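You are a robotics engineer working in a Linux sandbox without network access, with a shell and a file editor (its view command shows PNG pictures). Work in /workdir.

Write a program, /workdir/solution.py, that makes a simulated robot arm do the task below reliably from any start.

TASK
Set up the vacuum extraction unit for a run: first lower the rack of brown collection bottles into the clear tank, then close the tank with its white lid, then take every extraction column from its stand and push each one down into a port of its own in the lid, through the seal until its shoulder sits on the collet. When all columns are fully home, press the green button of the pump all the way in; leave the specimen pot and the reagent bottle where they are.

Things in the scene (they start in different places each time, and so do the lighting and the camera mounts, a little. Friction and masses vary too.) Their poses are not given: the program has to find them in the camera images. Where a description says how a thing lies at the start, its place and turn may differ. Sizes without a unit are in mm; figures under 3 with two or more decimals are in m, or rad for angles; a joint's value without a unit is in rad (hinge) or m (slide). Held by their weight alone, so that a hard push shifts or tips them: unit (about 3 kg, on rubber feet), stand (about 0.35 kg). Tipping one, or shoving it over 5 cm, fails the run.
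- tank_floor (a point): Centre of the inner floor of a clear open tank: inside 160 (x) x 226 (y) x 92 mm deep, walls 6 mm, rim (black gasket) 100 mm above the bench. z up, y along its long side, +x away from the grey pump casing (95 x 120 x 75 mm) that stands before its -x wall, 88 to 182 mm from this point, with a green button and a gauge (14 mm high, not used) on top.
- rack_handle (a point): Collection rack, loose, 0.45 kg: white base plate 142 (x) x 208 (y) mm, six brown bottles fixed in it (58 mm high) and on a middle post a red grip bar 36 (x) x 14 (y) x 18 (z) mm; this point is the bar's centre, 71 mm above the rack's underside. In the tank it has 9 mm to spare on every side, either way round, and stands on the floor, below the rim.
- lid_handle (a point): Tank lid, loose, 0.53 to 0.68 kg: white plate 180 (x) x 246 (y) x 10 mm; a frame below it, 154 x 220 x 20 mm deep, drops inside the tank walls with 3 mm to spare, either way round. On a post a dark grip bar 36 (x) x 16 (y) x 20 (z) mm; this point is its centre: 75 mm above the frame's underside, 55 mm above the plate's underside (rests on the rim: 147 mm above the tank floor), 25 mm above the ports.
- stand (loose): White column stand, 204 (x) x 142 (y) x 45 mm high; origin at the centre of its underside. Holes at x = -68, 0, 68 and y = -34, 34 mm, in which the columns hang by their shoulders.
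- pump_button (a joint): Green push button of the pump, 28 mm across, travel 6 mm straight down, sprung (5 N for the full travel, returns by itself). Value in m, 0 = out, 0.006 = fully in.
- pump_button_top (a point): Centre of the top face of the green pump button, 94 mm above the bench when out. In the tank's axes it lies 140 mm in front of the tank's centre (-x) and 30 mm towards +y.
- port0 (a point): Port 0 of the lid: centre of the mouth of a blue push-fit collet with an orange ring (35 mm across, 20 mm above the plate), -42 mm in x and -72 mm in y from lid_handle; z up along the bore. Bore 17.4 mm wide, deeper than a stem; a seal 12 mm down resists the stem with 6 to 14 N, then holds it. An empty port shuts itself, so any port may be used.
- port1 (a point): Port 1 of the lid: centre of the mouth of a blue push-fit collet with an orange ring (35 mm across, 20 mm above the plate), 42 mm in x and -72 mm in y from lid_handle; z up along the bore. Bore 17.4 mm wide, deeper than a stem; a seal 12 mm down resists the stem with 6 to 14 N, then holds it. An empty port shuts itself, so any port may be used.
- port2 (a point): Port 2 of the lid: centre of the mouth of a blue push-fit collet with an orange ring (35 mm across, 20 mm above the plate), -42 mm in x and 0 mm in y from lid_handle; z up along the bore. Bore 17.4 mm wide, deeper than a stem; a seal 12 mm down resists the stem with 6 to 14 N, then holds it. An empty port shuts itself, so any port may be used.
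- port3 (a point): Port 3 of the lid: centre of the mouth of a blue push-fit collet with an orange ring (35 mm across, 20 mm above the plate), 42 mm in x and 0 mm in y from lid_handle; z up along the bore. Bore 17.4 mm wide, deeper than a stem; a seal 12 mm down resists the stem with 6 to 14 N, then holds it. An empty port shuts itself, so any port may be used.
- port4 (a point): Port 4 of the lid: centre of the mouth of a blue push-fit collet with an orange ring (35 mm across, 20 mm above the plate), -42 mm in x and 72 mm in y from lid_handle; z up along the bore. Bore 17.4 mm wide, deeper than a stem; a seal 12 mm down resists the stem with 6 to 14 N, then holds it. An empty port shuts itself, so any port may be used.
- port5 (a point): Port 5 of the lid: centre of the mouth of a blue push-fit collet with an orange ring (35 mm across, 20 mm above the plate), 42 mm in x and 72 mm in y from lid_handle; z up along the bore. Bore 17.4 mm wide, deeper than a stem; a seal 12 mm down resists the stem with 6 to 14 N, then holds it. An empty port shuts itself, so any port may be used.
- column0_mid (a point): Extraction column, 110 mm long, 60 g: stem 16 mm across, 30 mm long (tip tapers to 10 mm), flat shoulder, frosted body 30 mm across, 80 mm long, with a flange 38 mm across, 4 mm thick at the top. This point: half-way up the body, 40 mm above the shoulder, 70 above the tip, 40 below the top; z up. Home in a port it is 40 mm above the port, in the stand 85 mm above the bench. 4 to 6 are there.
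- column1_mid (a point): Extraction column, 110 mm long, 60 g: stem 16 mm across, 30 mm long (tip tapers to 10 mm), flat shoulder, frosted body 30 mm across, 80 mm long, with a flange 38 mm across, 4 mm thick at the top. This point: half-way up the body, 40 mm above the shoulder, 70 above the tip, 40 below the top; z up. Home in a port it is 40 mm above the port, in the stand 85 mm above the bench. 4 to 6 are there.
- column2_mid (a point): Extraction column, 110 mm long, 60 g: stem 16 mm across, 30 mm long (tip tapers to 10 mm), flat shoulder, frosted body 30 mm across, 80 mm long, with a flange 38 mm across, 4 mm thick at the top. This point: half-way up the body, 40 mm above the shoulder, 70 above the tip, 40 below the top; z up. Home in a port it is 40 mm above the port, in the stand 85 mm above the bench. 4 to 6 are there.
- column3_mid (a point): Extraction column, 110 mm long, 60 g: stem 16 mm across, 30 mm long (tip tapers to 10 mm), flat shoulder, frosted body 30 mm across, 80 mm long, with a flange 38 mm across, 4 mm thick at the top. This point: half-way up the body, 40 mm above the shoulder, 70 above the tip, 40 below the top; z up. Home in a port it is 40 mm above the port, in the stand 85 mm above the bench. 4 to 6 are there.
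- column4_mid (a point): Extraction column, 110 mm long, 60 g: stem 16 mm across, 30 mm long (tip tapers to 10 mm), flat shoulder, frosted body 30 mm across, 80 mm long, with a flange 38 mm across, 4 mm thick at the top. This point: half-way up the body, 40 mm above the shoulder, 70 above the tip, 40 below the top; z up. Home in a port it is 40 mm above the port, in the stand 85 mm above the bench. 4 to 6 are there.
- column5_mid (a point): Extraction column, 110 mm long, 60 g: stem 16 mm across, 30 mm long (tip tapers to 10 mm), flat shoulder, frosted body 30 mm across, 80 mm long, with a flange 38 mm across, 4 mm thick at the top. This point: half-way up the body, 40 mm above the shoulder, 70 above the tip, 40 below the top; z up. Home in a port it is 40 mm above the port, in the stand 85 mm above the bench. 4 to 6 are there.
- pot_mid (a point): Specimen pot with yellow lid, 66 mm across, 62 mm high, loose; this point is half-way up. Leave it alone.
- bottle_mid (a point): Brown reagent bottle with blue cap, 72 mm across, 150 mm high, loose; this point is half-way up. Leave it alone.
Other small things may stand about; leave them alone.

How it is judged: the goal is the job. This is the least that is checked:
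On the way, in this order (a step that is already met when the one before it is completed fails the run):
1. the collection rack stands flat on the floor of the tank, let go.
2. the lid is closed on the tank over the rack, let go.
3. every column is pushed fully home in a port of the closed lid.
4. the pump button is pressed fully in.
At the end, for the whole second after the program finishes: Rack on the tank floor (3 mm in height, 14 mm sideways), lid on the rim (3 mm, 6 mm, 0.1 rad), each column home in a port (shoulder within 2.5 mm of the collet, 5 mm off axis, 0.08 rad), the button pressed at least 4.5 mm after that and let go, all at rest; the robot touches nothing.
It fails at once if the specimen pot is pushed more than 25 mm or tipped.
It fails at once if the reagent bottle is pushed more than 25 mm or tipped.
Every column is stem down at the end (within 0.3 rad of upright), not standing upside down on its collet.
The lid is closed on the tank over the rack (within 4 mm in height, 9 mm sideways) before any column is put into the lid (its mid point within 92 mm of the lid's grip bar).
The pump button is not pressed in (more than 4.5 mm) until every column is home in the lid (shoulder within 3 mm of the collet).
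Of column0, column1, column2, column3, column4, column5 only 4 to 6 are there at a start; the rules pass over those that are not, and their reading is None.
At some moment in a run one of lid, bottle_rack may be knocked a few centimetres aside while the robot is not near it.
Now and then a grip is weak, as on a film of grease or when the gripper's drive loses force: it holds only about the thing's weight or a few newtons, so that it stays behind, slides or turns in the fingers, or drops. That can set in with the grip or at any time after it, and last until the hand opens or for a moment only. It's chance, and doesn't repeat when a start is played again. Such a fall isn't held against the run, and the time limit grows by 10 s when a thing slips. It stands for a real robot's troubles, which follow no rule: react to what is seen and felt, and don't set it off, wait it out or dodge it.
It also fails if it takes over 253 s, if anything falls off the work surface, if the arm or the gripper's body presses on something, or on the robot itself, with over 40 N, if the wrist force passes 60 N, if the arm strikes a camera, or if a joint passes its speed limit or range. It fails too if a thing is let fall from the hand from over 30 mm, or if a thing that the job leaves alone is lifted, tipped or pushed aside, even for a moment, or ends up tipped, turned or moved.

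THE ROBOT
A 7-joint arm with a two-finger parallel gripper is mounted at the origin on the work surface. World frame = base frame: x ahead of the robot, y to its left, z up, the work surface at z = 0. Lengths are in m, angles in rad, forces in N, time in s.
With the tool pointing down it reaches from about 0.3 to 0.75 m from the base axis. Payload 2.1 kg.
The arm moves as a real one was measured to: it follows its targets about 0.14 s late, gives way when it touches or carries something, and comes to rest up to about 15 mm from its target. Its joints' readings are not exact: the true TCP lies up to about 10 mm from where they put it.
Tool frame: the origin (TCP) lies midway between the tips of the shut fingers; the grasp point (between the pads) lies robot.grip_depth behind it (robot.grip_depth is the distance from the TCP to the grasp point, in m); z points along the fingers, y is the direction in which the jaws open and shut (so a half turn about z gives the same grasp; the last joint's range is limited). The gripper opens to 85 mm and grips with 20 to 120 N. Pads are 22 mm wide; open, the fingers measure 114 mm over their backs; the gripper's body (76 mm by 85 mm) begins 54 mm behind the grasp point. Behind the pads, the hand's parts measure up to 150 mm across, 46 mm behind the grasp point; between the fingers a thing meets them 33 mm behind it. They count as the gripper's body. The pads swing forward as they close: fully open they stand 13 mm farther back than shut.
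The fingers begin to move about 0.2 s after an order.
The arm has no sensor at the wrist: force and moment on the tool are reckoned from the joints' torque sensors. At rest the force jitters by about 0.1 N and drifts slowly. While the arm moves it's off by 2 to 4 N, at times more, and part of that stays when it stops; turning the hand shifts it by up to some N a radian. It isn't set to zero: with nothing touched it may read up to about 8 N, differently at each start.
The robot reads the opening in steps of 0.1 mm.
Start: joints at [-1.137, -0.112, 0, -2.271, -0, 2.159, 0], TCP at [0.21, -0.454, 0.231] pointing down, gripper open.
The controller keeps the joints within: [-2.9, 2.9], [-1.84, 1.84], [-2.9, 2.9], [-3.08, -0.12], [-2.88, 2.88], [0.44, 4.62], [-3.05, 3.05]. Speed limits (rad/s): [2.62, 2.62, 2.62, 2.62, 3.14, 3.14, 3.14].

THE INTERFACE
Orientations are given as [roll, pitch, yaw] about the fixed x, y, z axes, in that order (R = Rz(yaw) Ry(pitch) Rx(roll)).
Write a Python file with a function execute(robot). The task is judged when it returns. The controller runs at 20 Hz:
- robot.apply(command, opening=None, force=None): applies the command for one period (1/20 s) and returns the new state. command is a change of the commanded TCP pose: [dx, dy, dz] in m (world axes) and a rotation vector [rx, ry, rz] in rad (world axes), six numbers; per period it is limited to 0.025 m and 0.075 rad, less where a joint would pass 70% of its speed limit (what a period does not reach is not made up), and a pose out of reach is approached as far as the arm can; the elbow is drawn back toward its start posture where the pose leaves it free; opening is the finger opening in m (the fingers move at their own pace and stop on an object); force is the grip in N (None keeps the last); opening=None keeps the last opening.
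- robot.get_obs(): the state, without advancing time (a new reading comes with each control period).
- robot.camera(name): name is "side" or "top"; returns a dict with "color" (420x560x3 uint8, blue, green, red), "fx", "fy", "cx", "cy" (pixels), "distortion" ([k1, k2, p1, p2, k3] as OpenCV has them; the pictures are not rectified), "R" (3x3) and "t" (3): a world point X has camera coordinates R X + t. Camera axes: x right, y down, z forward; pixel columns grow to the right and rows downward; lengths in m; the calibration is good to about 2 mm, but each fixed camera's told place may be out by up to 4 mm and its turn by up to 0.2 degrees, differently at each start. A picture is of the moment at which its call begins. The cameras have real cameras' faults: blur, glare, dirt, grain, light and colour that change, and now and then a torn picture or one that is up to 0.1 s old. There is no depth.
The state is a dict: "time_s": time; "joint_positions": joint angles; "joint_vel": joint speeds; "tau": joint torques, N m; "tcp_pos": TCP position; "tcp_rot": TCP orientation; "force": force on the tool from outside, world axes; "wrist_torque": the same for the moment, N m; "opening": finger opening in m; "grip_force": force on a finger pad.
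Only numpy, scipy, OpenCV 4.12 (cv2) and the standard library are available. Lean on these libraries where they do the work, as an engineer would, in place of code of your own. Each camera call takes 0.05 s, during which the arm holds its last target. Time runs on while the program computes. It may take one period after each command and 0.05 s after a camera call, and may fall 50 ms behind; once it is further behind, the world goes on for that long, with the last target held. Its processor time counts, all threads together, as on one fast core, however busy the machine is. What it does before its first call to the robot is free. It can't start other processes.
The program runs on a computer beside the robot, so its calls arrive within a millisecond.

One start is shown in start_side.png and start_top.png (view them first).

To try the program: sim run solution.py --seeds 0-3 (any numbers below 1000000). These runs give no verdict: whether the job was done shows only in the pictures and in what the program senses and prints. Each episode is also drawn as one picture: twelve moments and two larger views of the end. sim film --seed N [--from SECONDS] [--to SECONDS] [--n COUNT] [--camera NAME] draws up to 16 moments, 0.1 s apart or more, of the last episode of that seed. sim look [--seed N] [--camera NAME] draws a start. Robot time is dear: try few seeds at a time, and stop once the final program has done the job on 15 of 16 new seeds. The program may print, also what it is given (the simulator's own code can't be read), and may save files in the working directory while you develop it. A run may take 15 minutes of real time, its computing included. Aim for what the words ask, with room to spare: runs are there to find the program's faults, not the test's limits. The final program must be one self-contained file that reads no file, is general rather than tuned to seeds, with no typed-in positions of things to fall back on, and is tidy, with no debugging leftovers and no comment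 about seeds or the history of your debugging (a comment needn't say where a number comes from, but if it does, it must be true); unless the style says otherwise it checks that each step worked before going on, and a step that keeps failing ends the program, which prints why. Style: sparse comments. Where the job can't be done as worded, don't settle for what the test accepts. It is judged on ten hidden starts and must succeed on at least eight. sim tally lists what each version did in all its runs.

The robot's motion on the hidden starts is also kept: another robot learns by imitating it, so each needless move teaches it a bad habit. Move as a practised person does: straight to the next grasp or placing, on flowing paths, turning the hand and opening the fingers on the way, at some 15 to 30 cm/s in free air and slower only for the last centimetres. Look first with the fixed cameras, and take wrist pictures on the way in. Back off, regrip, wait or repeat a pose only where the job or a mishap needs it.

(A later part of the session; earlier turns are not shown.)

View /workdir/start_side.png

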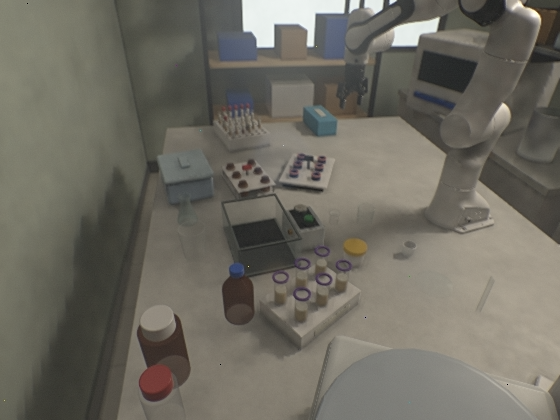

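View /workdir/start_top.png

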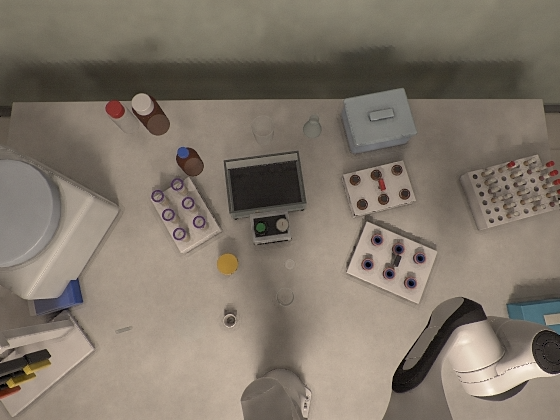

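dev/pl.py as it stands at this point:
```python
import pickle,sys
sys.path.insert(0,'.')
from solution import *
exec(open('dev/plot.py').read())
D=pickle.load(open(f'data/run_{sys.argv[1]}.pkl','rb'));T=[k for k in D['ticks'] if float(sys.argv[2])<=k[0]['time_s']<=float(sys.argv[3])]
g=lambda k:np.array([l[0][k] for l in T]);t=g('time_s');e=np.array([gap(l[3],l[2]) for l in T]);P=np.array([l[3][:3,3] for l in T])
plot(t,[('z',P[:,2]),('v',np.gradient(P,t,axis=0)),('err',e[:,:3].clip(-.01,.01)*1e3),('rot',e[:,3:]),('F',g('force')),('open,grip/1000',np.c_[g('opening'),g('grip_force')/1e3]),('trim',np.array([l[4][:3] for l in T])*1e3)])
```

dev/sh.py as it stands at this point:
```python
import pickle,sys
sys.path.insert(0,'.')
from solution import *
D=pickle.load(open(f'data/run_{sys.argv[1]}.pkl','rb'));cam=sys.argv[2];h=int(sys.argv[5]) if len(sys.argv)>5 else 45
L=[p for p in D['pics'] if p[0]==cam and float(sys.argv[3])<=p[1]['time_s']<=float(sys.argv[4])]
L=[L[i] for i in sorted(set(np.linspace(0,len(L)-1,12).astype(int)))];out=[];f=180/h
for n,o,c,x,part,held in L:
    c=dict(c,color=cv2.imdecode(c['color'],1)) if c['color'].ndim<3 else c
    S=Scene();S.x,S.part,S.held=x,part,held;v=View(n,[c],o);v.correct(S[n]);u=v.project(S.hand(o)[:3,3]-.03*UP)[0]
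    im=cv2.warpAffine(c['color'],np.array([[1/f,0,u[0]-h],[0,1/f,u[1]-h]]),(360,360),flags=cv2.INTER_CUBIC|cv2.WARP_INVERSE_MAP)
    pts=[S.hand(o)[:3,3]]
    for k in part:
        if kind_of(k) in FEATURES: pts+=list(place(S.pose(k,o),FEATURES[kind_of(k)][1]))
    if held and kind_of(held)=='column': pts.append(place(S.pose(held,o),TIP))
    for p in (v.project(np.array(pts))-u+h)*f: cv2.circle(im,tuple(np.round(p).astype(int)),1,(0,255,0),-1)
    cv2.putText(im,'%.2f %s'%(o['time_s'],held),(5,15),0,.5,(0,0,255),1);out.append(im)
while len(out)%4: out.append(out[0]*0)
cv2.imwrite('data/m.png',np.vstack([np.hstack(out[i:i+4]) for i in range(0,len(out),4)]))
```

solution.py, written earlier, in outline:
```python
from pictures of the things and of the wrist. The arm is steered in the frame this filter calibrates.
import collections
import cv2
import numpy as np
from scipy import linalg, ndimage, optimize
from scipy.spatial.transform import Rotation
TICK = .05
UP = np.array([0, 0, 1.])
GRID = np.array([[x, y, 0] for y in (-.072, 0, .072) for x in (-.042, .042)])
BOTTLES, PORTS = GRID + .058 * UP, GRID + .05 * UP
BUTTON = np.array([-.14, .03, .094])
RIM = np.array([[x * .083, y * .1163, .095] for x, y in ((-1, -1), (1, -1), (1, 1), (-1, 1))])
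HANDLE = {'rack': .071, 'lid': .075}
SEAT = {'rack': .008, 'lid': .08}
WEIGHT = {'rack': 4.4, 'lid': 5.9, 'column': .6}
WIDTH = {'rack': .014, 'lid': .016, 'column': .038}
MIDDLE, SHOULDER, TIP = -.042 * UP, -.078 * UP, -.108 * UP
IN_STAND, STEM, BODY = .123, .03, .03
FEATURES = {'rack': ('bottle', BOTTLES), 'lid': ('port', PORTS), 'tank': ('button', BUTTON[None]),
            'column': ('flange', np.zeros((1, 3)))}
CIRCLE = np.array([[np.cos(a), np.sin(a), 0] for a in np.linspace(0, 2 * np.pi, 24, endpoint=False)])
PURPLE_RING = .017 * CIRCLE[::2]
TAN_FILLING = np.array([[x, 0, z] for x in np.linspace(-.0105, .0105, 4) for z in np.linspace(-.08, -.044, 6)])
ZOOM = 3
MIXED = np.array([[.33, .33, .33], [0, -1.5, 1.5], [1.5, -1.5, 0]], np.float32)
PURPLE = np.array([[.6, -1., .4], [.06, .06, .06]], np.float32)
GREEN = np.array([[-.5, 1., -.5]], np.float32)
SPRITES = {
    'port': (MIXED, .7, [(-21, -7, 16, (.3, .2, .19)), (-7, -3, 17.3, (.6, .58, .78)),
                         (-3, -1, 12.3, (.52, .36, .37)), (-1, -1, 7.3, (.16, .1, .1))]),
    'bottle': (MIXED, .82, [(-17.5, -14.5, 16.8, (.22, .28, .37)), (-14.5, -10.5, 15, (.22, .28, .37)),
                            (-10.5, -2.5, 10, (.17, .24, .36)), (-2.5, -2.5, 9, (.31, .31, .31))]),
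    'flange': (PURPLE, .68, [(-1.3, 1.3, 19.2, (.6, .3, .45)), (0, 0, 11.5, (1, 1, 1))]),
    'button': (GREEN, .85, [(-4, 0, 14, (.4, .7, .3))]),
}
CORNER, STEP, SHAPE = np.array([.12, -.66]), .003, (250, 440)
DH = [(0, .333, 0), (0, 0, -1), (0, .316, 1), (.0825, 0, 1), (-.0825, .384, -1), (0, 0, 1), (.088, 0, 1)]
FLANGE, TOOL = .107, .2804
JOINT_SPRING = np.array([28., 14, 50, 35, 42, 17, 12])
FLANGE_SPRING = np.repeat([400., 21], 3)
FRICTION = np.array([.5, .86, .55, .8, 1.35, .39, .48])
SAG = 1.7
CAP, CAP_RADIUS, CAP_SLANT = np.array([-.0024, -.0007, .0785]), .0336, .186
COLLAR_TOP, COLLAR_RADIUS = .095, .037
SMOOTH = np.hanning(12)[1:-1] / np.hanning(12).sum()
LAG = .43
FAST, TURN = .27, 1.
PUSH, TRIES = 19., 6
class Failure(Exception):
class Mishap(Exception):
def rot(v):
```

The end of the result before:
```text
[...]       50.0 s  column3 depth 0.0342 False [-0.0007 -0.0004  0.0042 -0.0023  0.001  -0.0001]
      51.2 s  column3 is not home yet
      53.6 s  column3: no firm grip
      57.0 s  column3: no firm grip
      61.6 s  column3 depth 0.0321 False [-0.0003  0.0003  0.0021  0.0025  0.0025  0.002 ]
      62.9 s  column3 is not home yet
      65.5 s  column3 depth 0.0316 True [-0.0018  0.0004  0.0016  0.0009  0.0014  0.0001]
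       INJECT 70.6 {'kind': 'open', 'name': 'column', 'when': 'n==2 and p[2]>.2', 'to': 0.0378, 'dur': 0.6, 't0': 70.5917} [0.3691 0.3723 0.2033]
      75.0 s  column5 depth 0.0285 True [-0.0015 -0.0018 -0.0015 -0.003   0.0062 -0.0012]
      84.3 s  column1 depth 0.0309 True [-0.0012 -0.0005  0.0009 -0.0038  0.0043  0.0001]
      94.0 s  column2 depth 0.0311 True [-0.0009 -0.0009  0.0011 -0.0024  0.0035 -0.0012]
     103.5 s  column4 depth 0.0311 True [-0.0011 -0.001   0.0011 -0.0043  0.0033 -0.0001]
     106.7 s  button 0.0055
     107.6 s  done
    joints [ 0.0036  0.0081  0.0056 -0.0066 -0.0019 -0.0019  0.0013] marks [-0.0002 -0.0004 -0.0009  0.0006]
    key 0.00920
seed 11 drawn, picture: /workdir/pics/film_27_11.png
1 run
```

```bash
cd /workdir; sim film --seed 10 --from 44 --to 78 --n 16; python3 dev/pl.py -0.03502 101 114; cp data/l.png data/l2.png; python3 dev/sh.py -0.03502 side 104 113 35;  python3 dev/pl.py -0.03502 42 78
```

View /workdir/data/m.png

View /workdir/data/l2.png

View /workdir/data/l.png

```text
picture: /workdir/pics/part_0_10.png
```

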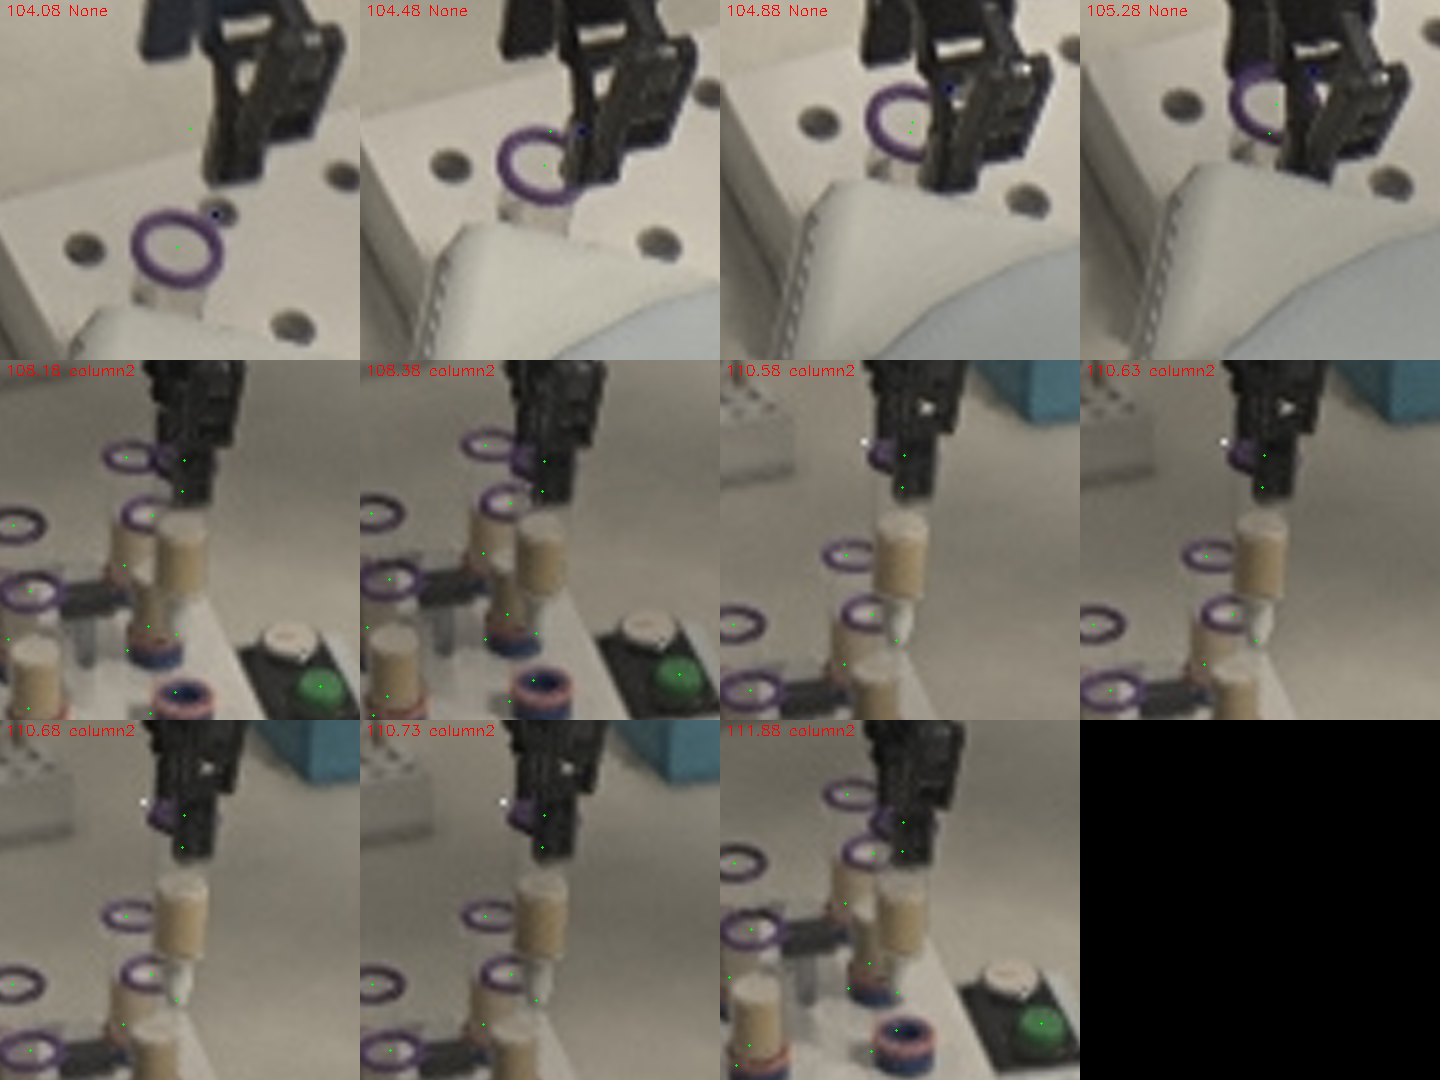

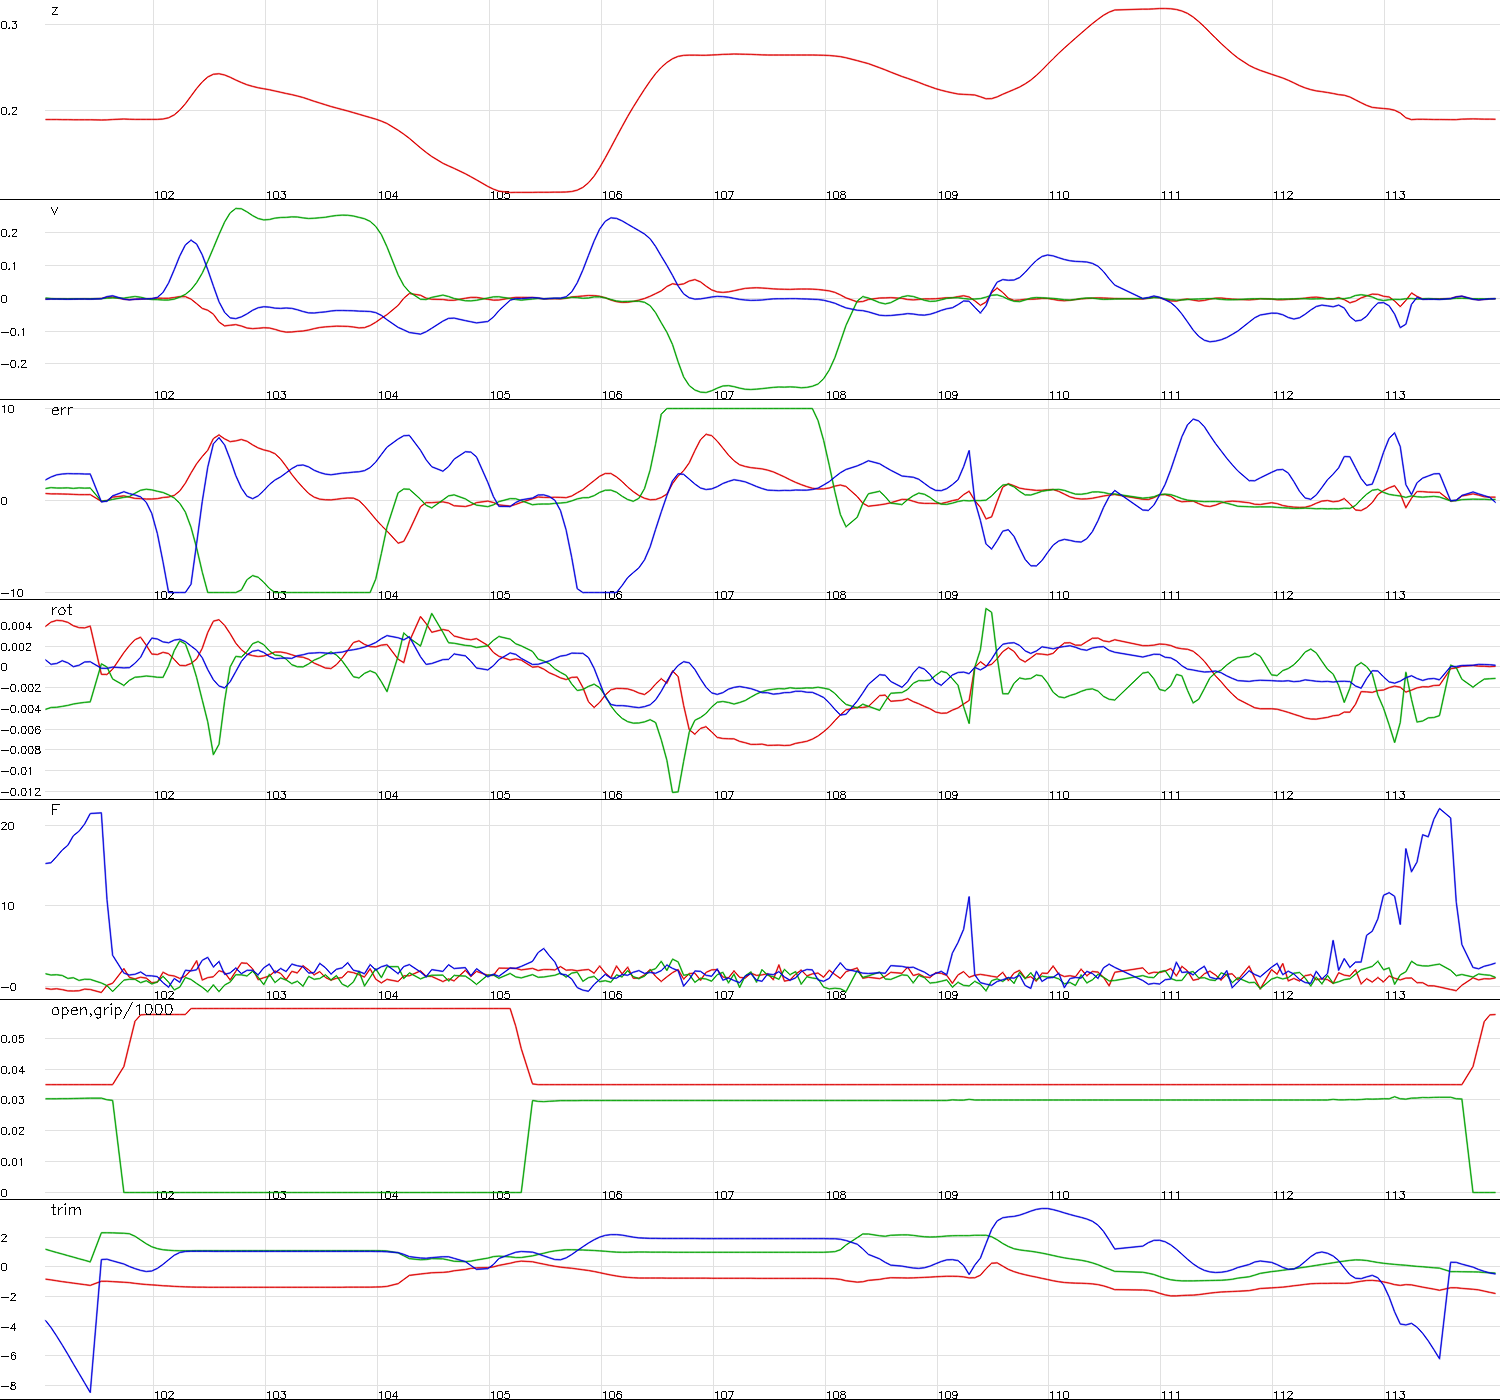

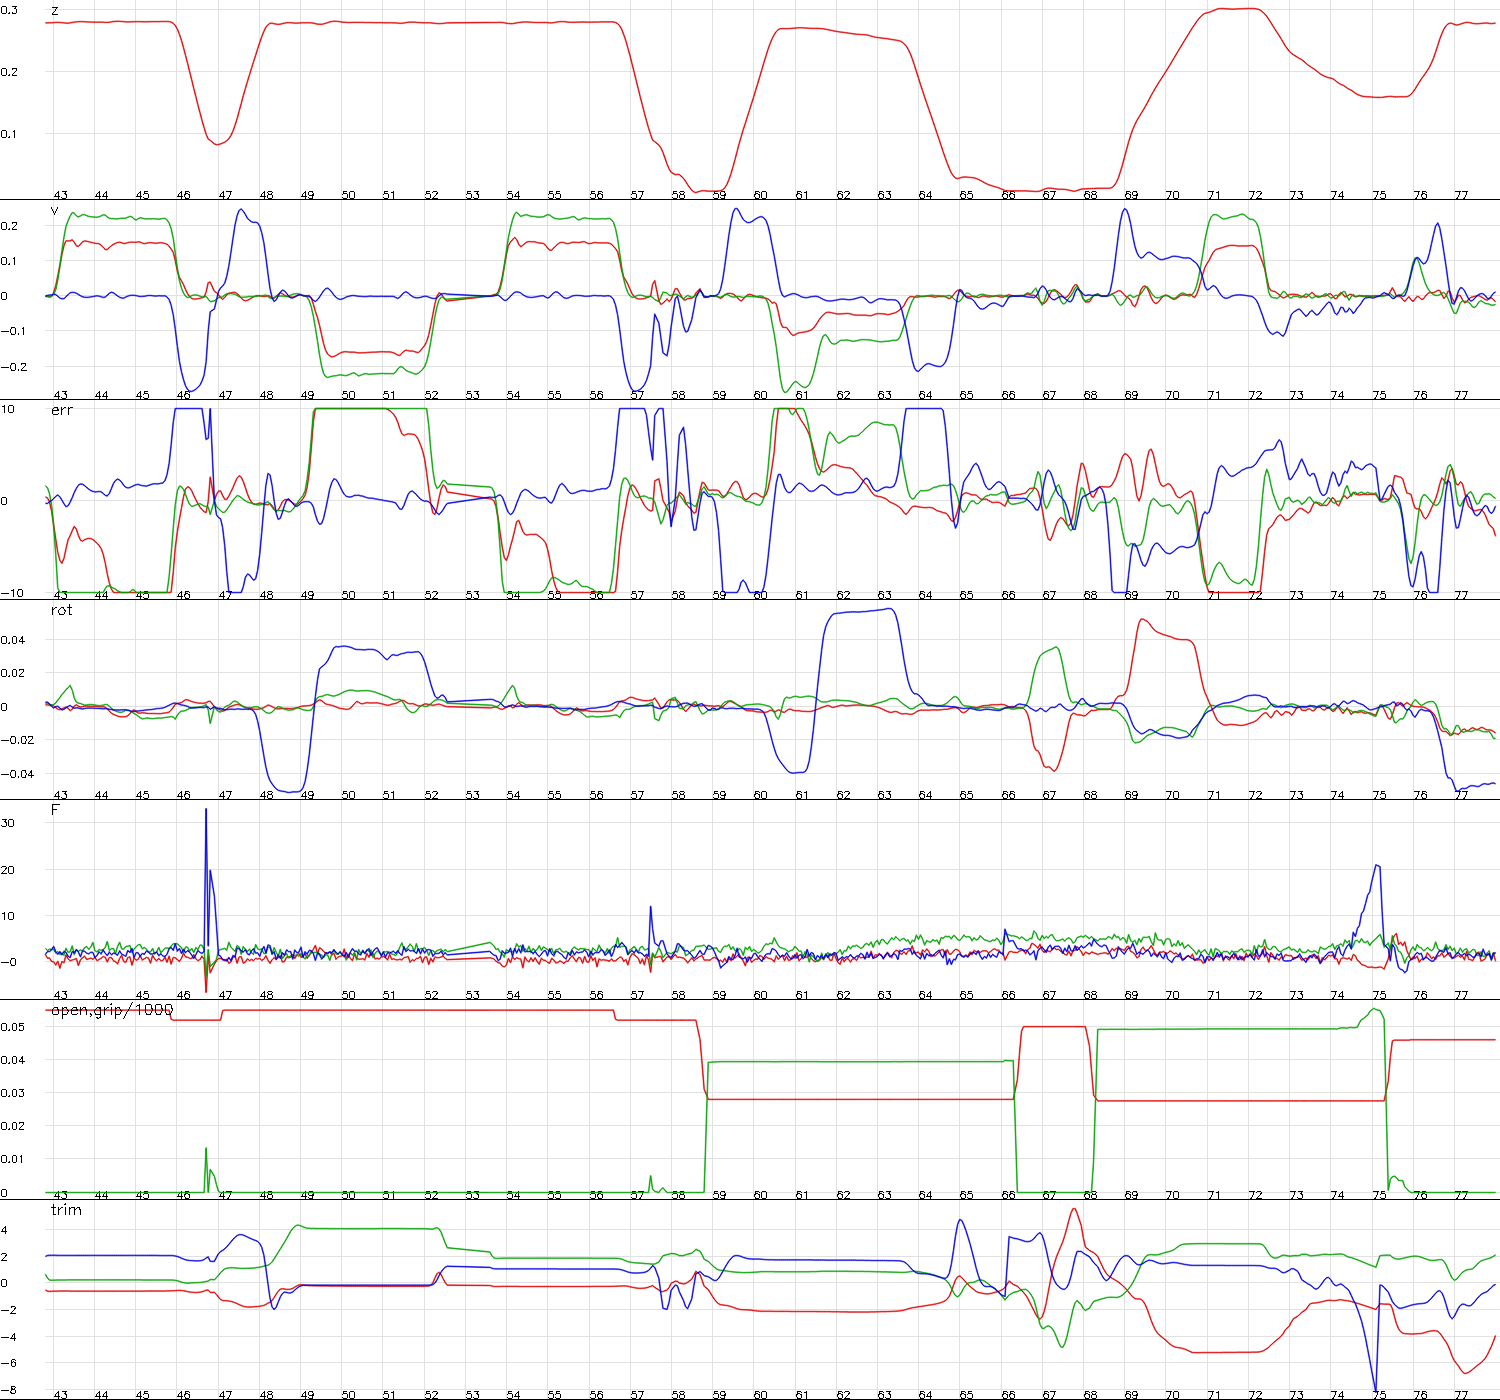

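```bash
cd /workdir; python3 dev/sh.py -0.03502 side 42 78 60; cat > dev/st.py <<'E'
import pickle,sys
sys.path.insert(0,'.')
from solution import *
np.set_printoptions(precision=4,suppress=True,linewidth=200)
D=pickle.load(open(f'data/run_{sys.argv[1]}.pkl','rb'));last=None
for n,o,c,x,part,held in D['pics']:
    if 'lid' in part:
        v=np.r_[x[part['lid']],x[part['tank']][[0,1,5]]]
        if held!='lid' and (last is None or abs(v-last).max()>.0012): print('%.1f'%o['time_s'],n,v);last=v
E
python3 dev/st.py -0.03502
```

View /workdir/data/m.png

```text
2.7 side [ 0.438  -0.3651  0.      0.0006 -0.0005  0.2493  0.6053 -0.0222  0.0083]
9.6 side [ 0.4378 -0.3666  0.      0.0007 -0.0005  0.2485  0.6052 -0.0233  0.0087]
12.0 side [ 0.4175 -0.3319  0.      0.0008 -0.0005 -0.002   0.6049 -0.0235  0.0088]
12.2 top [ 0.4376 -0.3673 -0.      0.0001 -0.0003  0.2539  0.6048 -0.0236  0.0089]
12.6 top [ 0.4378 -0.3673 -0.      0.0004 -0.0005  0.2559  0.6048 -0.0238  0.0092]
13.0 top [ 0.4375 -0.3674  0.      0.0003 -0.0006  0.2545  0.6046 -0.0239  0.0094]
13.8 top [ 0.4373 -0.3673  0.      0.0001 -0.0008  0.253   0.6045 -0.0237  0.0094]
18.3 top [ 0.6048 -0.0237  0.0808 -0.0026 -0.0008  0.0115  0.6045 -0.0234  0.0093]
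21.0 side [ 0.6047 -0.0236  0.0801 -0.0003 -0.      0.0112  0.6045 -0.0233  0.0092]
21.2 top [ 0.607  -0.024   0.08   -0.0005  0.0001  0.0082  0.6048 -0.0236  0.0093]
21.4 side [ 0.6074 -0.0238  0.0802 -0.0004  0.0003  0.0063  0.6049 -0.0236  0.0096]
22.0 top [ 0.6076 -0.0238  0.0801 -0.0006  0.0003  0.0049  0.605  -0.0236  0.0095]
31.4 top [ 0.6078 -0.0239  0.0801 -0.0009  0.0004  0.0035  0.605  -0.0237  0.0093]
35.6 side [ 0.6083 -0.0236  0.08   -0.0014  0.0006  0.0022  0.6054 -0.0234  0.0086]
```

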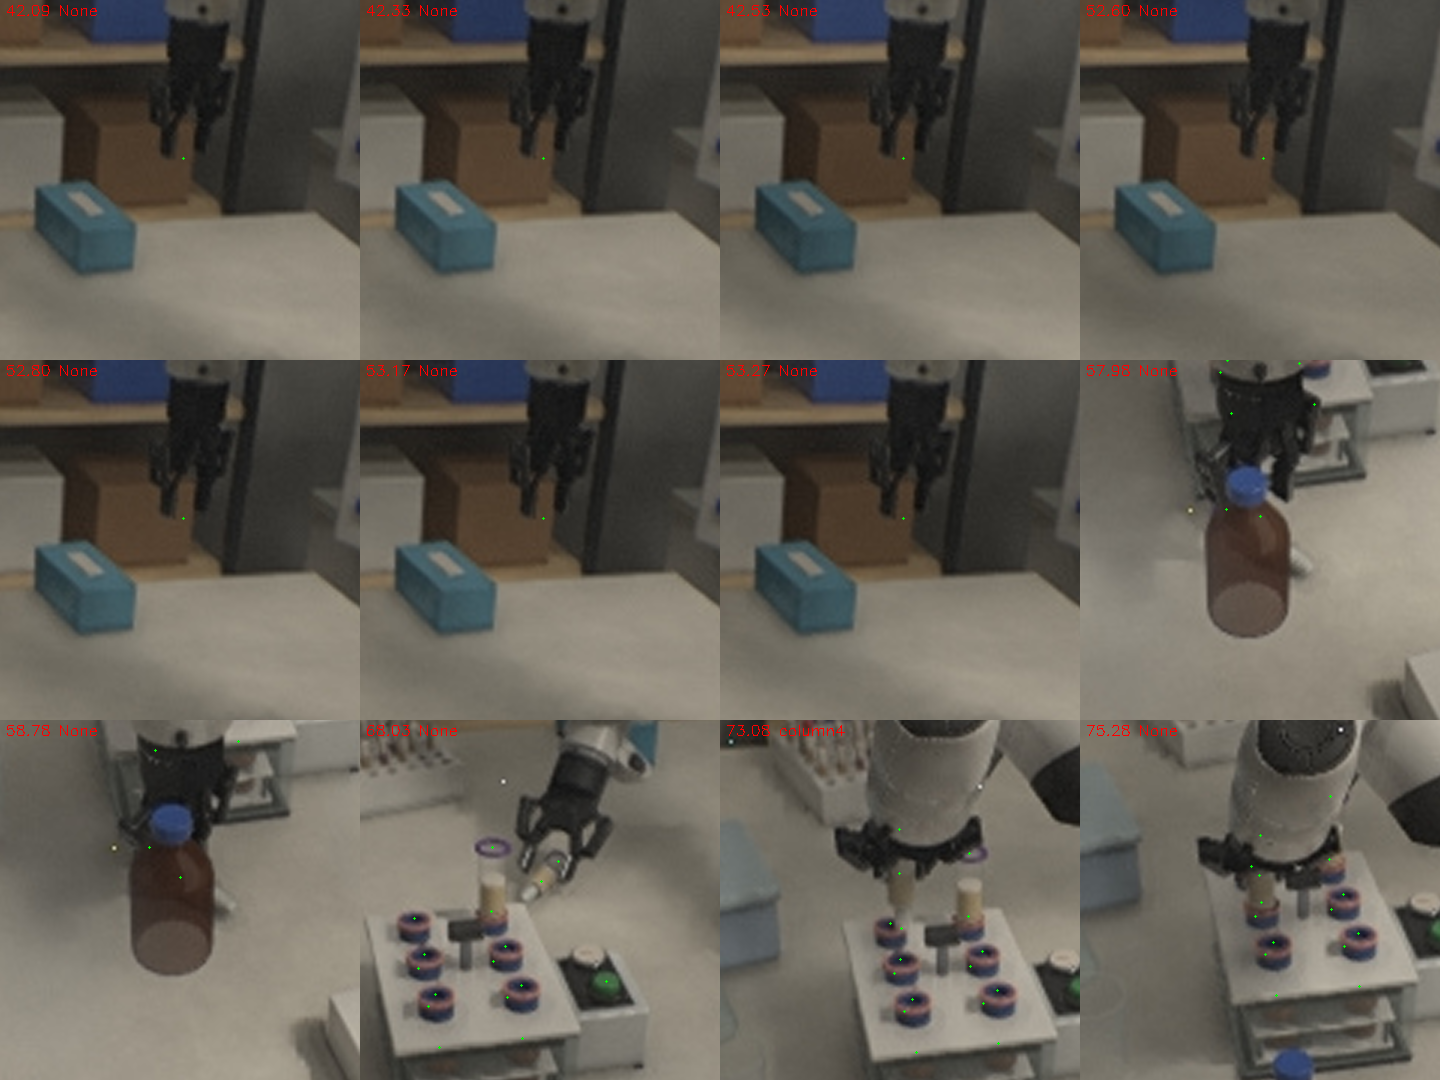

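```bash
cd /workdir; sim tally | tail -5; cat > dev/up.py <<'E'
import pickle,sys
sys.path.insert(0,'.')
from solution import *
np.set_printoptions(precision=2,suppress=True,linewidth=220)
D=pickle.load(open(f'data/run_{sys.argv[1]}.pkl','rb'))
for k,names,r,l in D['upd']:
    p=D['pics'][k-1];t=p[1]['time_s']
    if float(sys.argv[2])<t<float(sys.argv[3]): print('%.2f'%t,p[5],names,r if len(r)<3 or len(r)%2 else (r.reshape(-1,2).mean(0),len(r)//2,r.reshape(-1,2).std(0)))
E
python3 dev/up.py -0.03502 11 24; python3 dev/pl.py -0.03502 13 20;python3 dev/sh.py -0.03502 side 12 22 45
```

View /workdir/data/l.png

```text
version 5, dev/cur.py: 4 runs, on seeds 2-5; peak wrist force 21 N, highest fall 67 mm, largest shift of a thing to be left alone 0 mm
version 6, dev/cur.py: 4 runs, on seeds 6-9; peak wrist force 21 N, highest fall 0 mm, largest shift of a thing to be left alone 0 mm
version 7, dev/cur_11.py: 1 runs, on seeds 11; peak wrist force 21 N, highest fall 35 mm, largest shift of a thing to be left alone 0 mm
version 8, dev/cur_10.py: 1 runs, on seeds 10; peak wrist force 21 N, highest fall 123 mm, largest shift of a thing to be left alone 22 mm
The program as it stands hasn't run.
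11.99 None ['rack', 'side'] (array([-0.03,  0.06]), 6, array([0.22, 0.14]))
11.99 None ['lid', 'side'] (array([-0.25, -0.08]), 6, array([0.42, 0.18]))
12.19 None ['rack', 'top'] (array([ 0.31, -0.07]), 5, array([0.2 , 0.14]))
12.39 None ['rack', 'side'] (array([0.05, 0.12]), 6, array([0.17, 0.11]))
12.39 None ['lid', 'side'] (array([-0.01, -0.06]), 6, array([0.18, 0.24]))
12.59 None ['joints', 'marks', 'top'] [ 1.91 -0.57]
12.59 None ['rack', 'top'] (array([ 0.1 , -0.06]), 5, array([0.2 , 0.12]))
12.79 None ['rack', 'side'] (array([0.05, 0.14]), 6, array([0.17, 0.11]))
12.79 None ['lid', 'side'] (array([-0.06,  0.04]), 5, array([0.11, 0.09]))
12.99 None ['joints', 'marks', 'top'] [0.2  0.37]
12.99 None ['rack', 'top'] (array([ 0.07, -0.05]), 5, array([0.2 , 0.12]))
13.19 None ['rack', 'side'] (array([0.04, 0.05]), 6, array([0.16, 0.13]))
13.19 None ['lid', 'side'] (array([-0.08,  0.07]), 5, array([0.1 , 0.08]))
13.39 None ['joints', 'marks', 'top'] [0.15 0.27]
13.39 None ['rack', 'top'] (array([ 0.05, -0.04]), 5, array([0.19, 0.12]))
13.59 None ['joints', 'marks', 'side'] [-0.25  0.42]
13.59 None ['rack', 'side'] (array([ 0.03, -0.01]), 6, array([0.15, 0.13]))
13.59 None ['lid', 'side'] (array([-0.02,  0.09]), 4, array([0.09, 0.11]))
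13.79 None ['joints', 'marks', 'top'] [0.2  0.29]
13.79 None ['rack', 'top'] (array([ 0.04, -0.03]), 5, array([0.18, 0.12]))
13.99 None ['joints', 'marks', 'side'] [-0.49  0.37]
13.99 None ['rack', 'side'] (array([0.04, 0.04]), 6, array([0.15, 0.13]))
16.74 lid ['joints', 'marks', 'side'] [ 0.07 -0.05]
16.74 lid ['lid', 'joints', 'side'] (array([ 0.1 , -0.03]), 4, array([0.16, 0.09]))
16.94 lid ['joints', 'marks', 'side'] [ 0.09 -0.25]
16.94 lid ['lid', 'joints', 'side'] (array([ 0.04, -0.03]), 5, array([0.18, 0.09]))
18.34 None ['joints', 'marks', 'top'] [-0.2  -0.18]
18.54 None ['joints', 'marks', 'side'] [ 0.19 -0.21]
18.74 None ['joints', 'marks', 'top'] [-0.21 -0.1 ]
18.74 None ['lid'] [ 0. -0. -0.]
21.04 None ['column3', 'side'] [-0.02 -0.05]
21.04 None ['lid', 'side'] (array([ 0.86, -0.11]), 6, array([0.2 , 0.12]))
21.24 None ['lid', 'top'] (array([0.08, 0.24]), 6, array([0.1 , 0.19]))
21.44 None ['lid', 'side'] (array([ 0.15, -0.04]), 6, array([0.06, 0.07]))
21.64 None ['joints', 'marks', 'top'] [-0.54 -0.18]
21.64 None ['lid', 'top'] (array([0.02, 0.06]), 6, array([0.08, 0.14]))
21.84 None ['lid', 'side'] (array([ 0.1 , -0.02]), 5, array([0.05, 0.05]))
22.04 None ['joints', 'marks', 'top'] [-0.38 -0.11]
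22.04 None ['lid', 'top'] (array([-0.02,  0.03]), 6, array([0.07, 0.13]))
22.24 None ['lid', 'side'] (array([0.07, 0.01]), 5, array([0.05, 0.04]))
```

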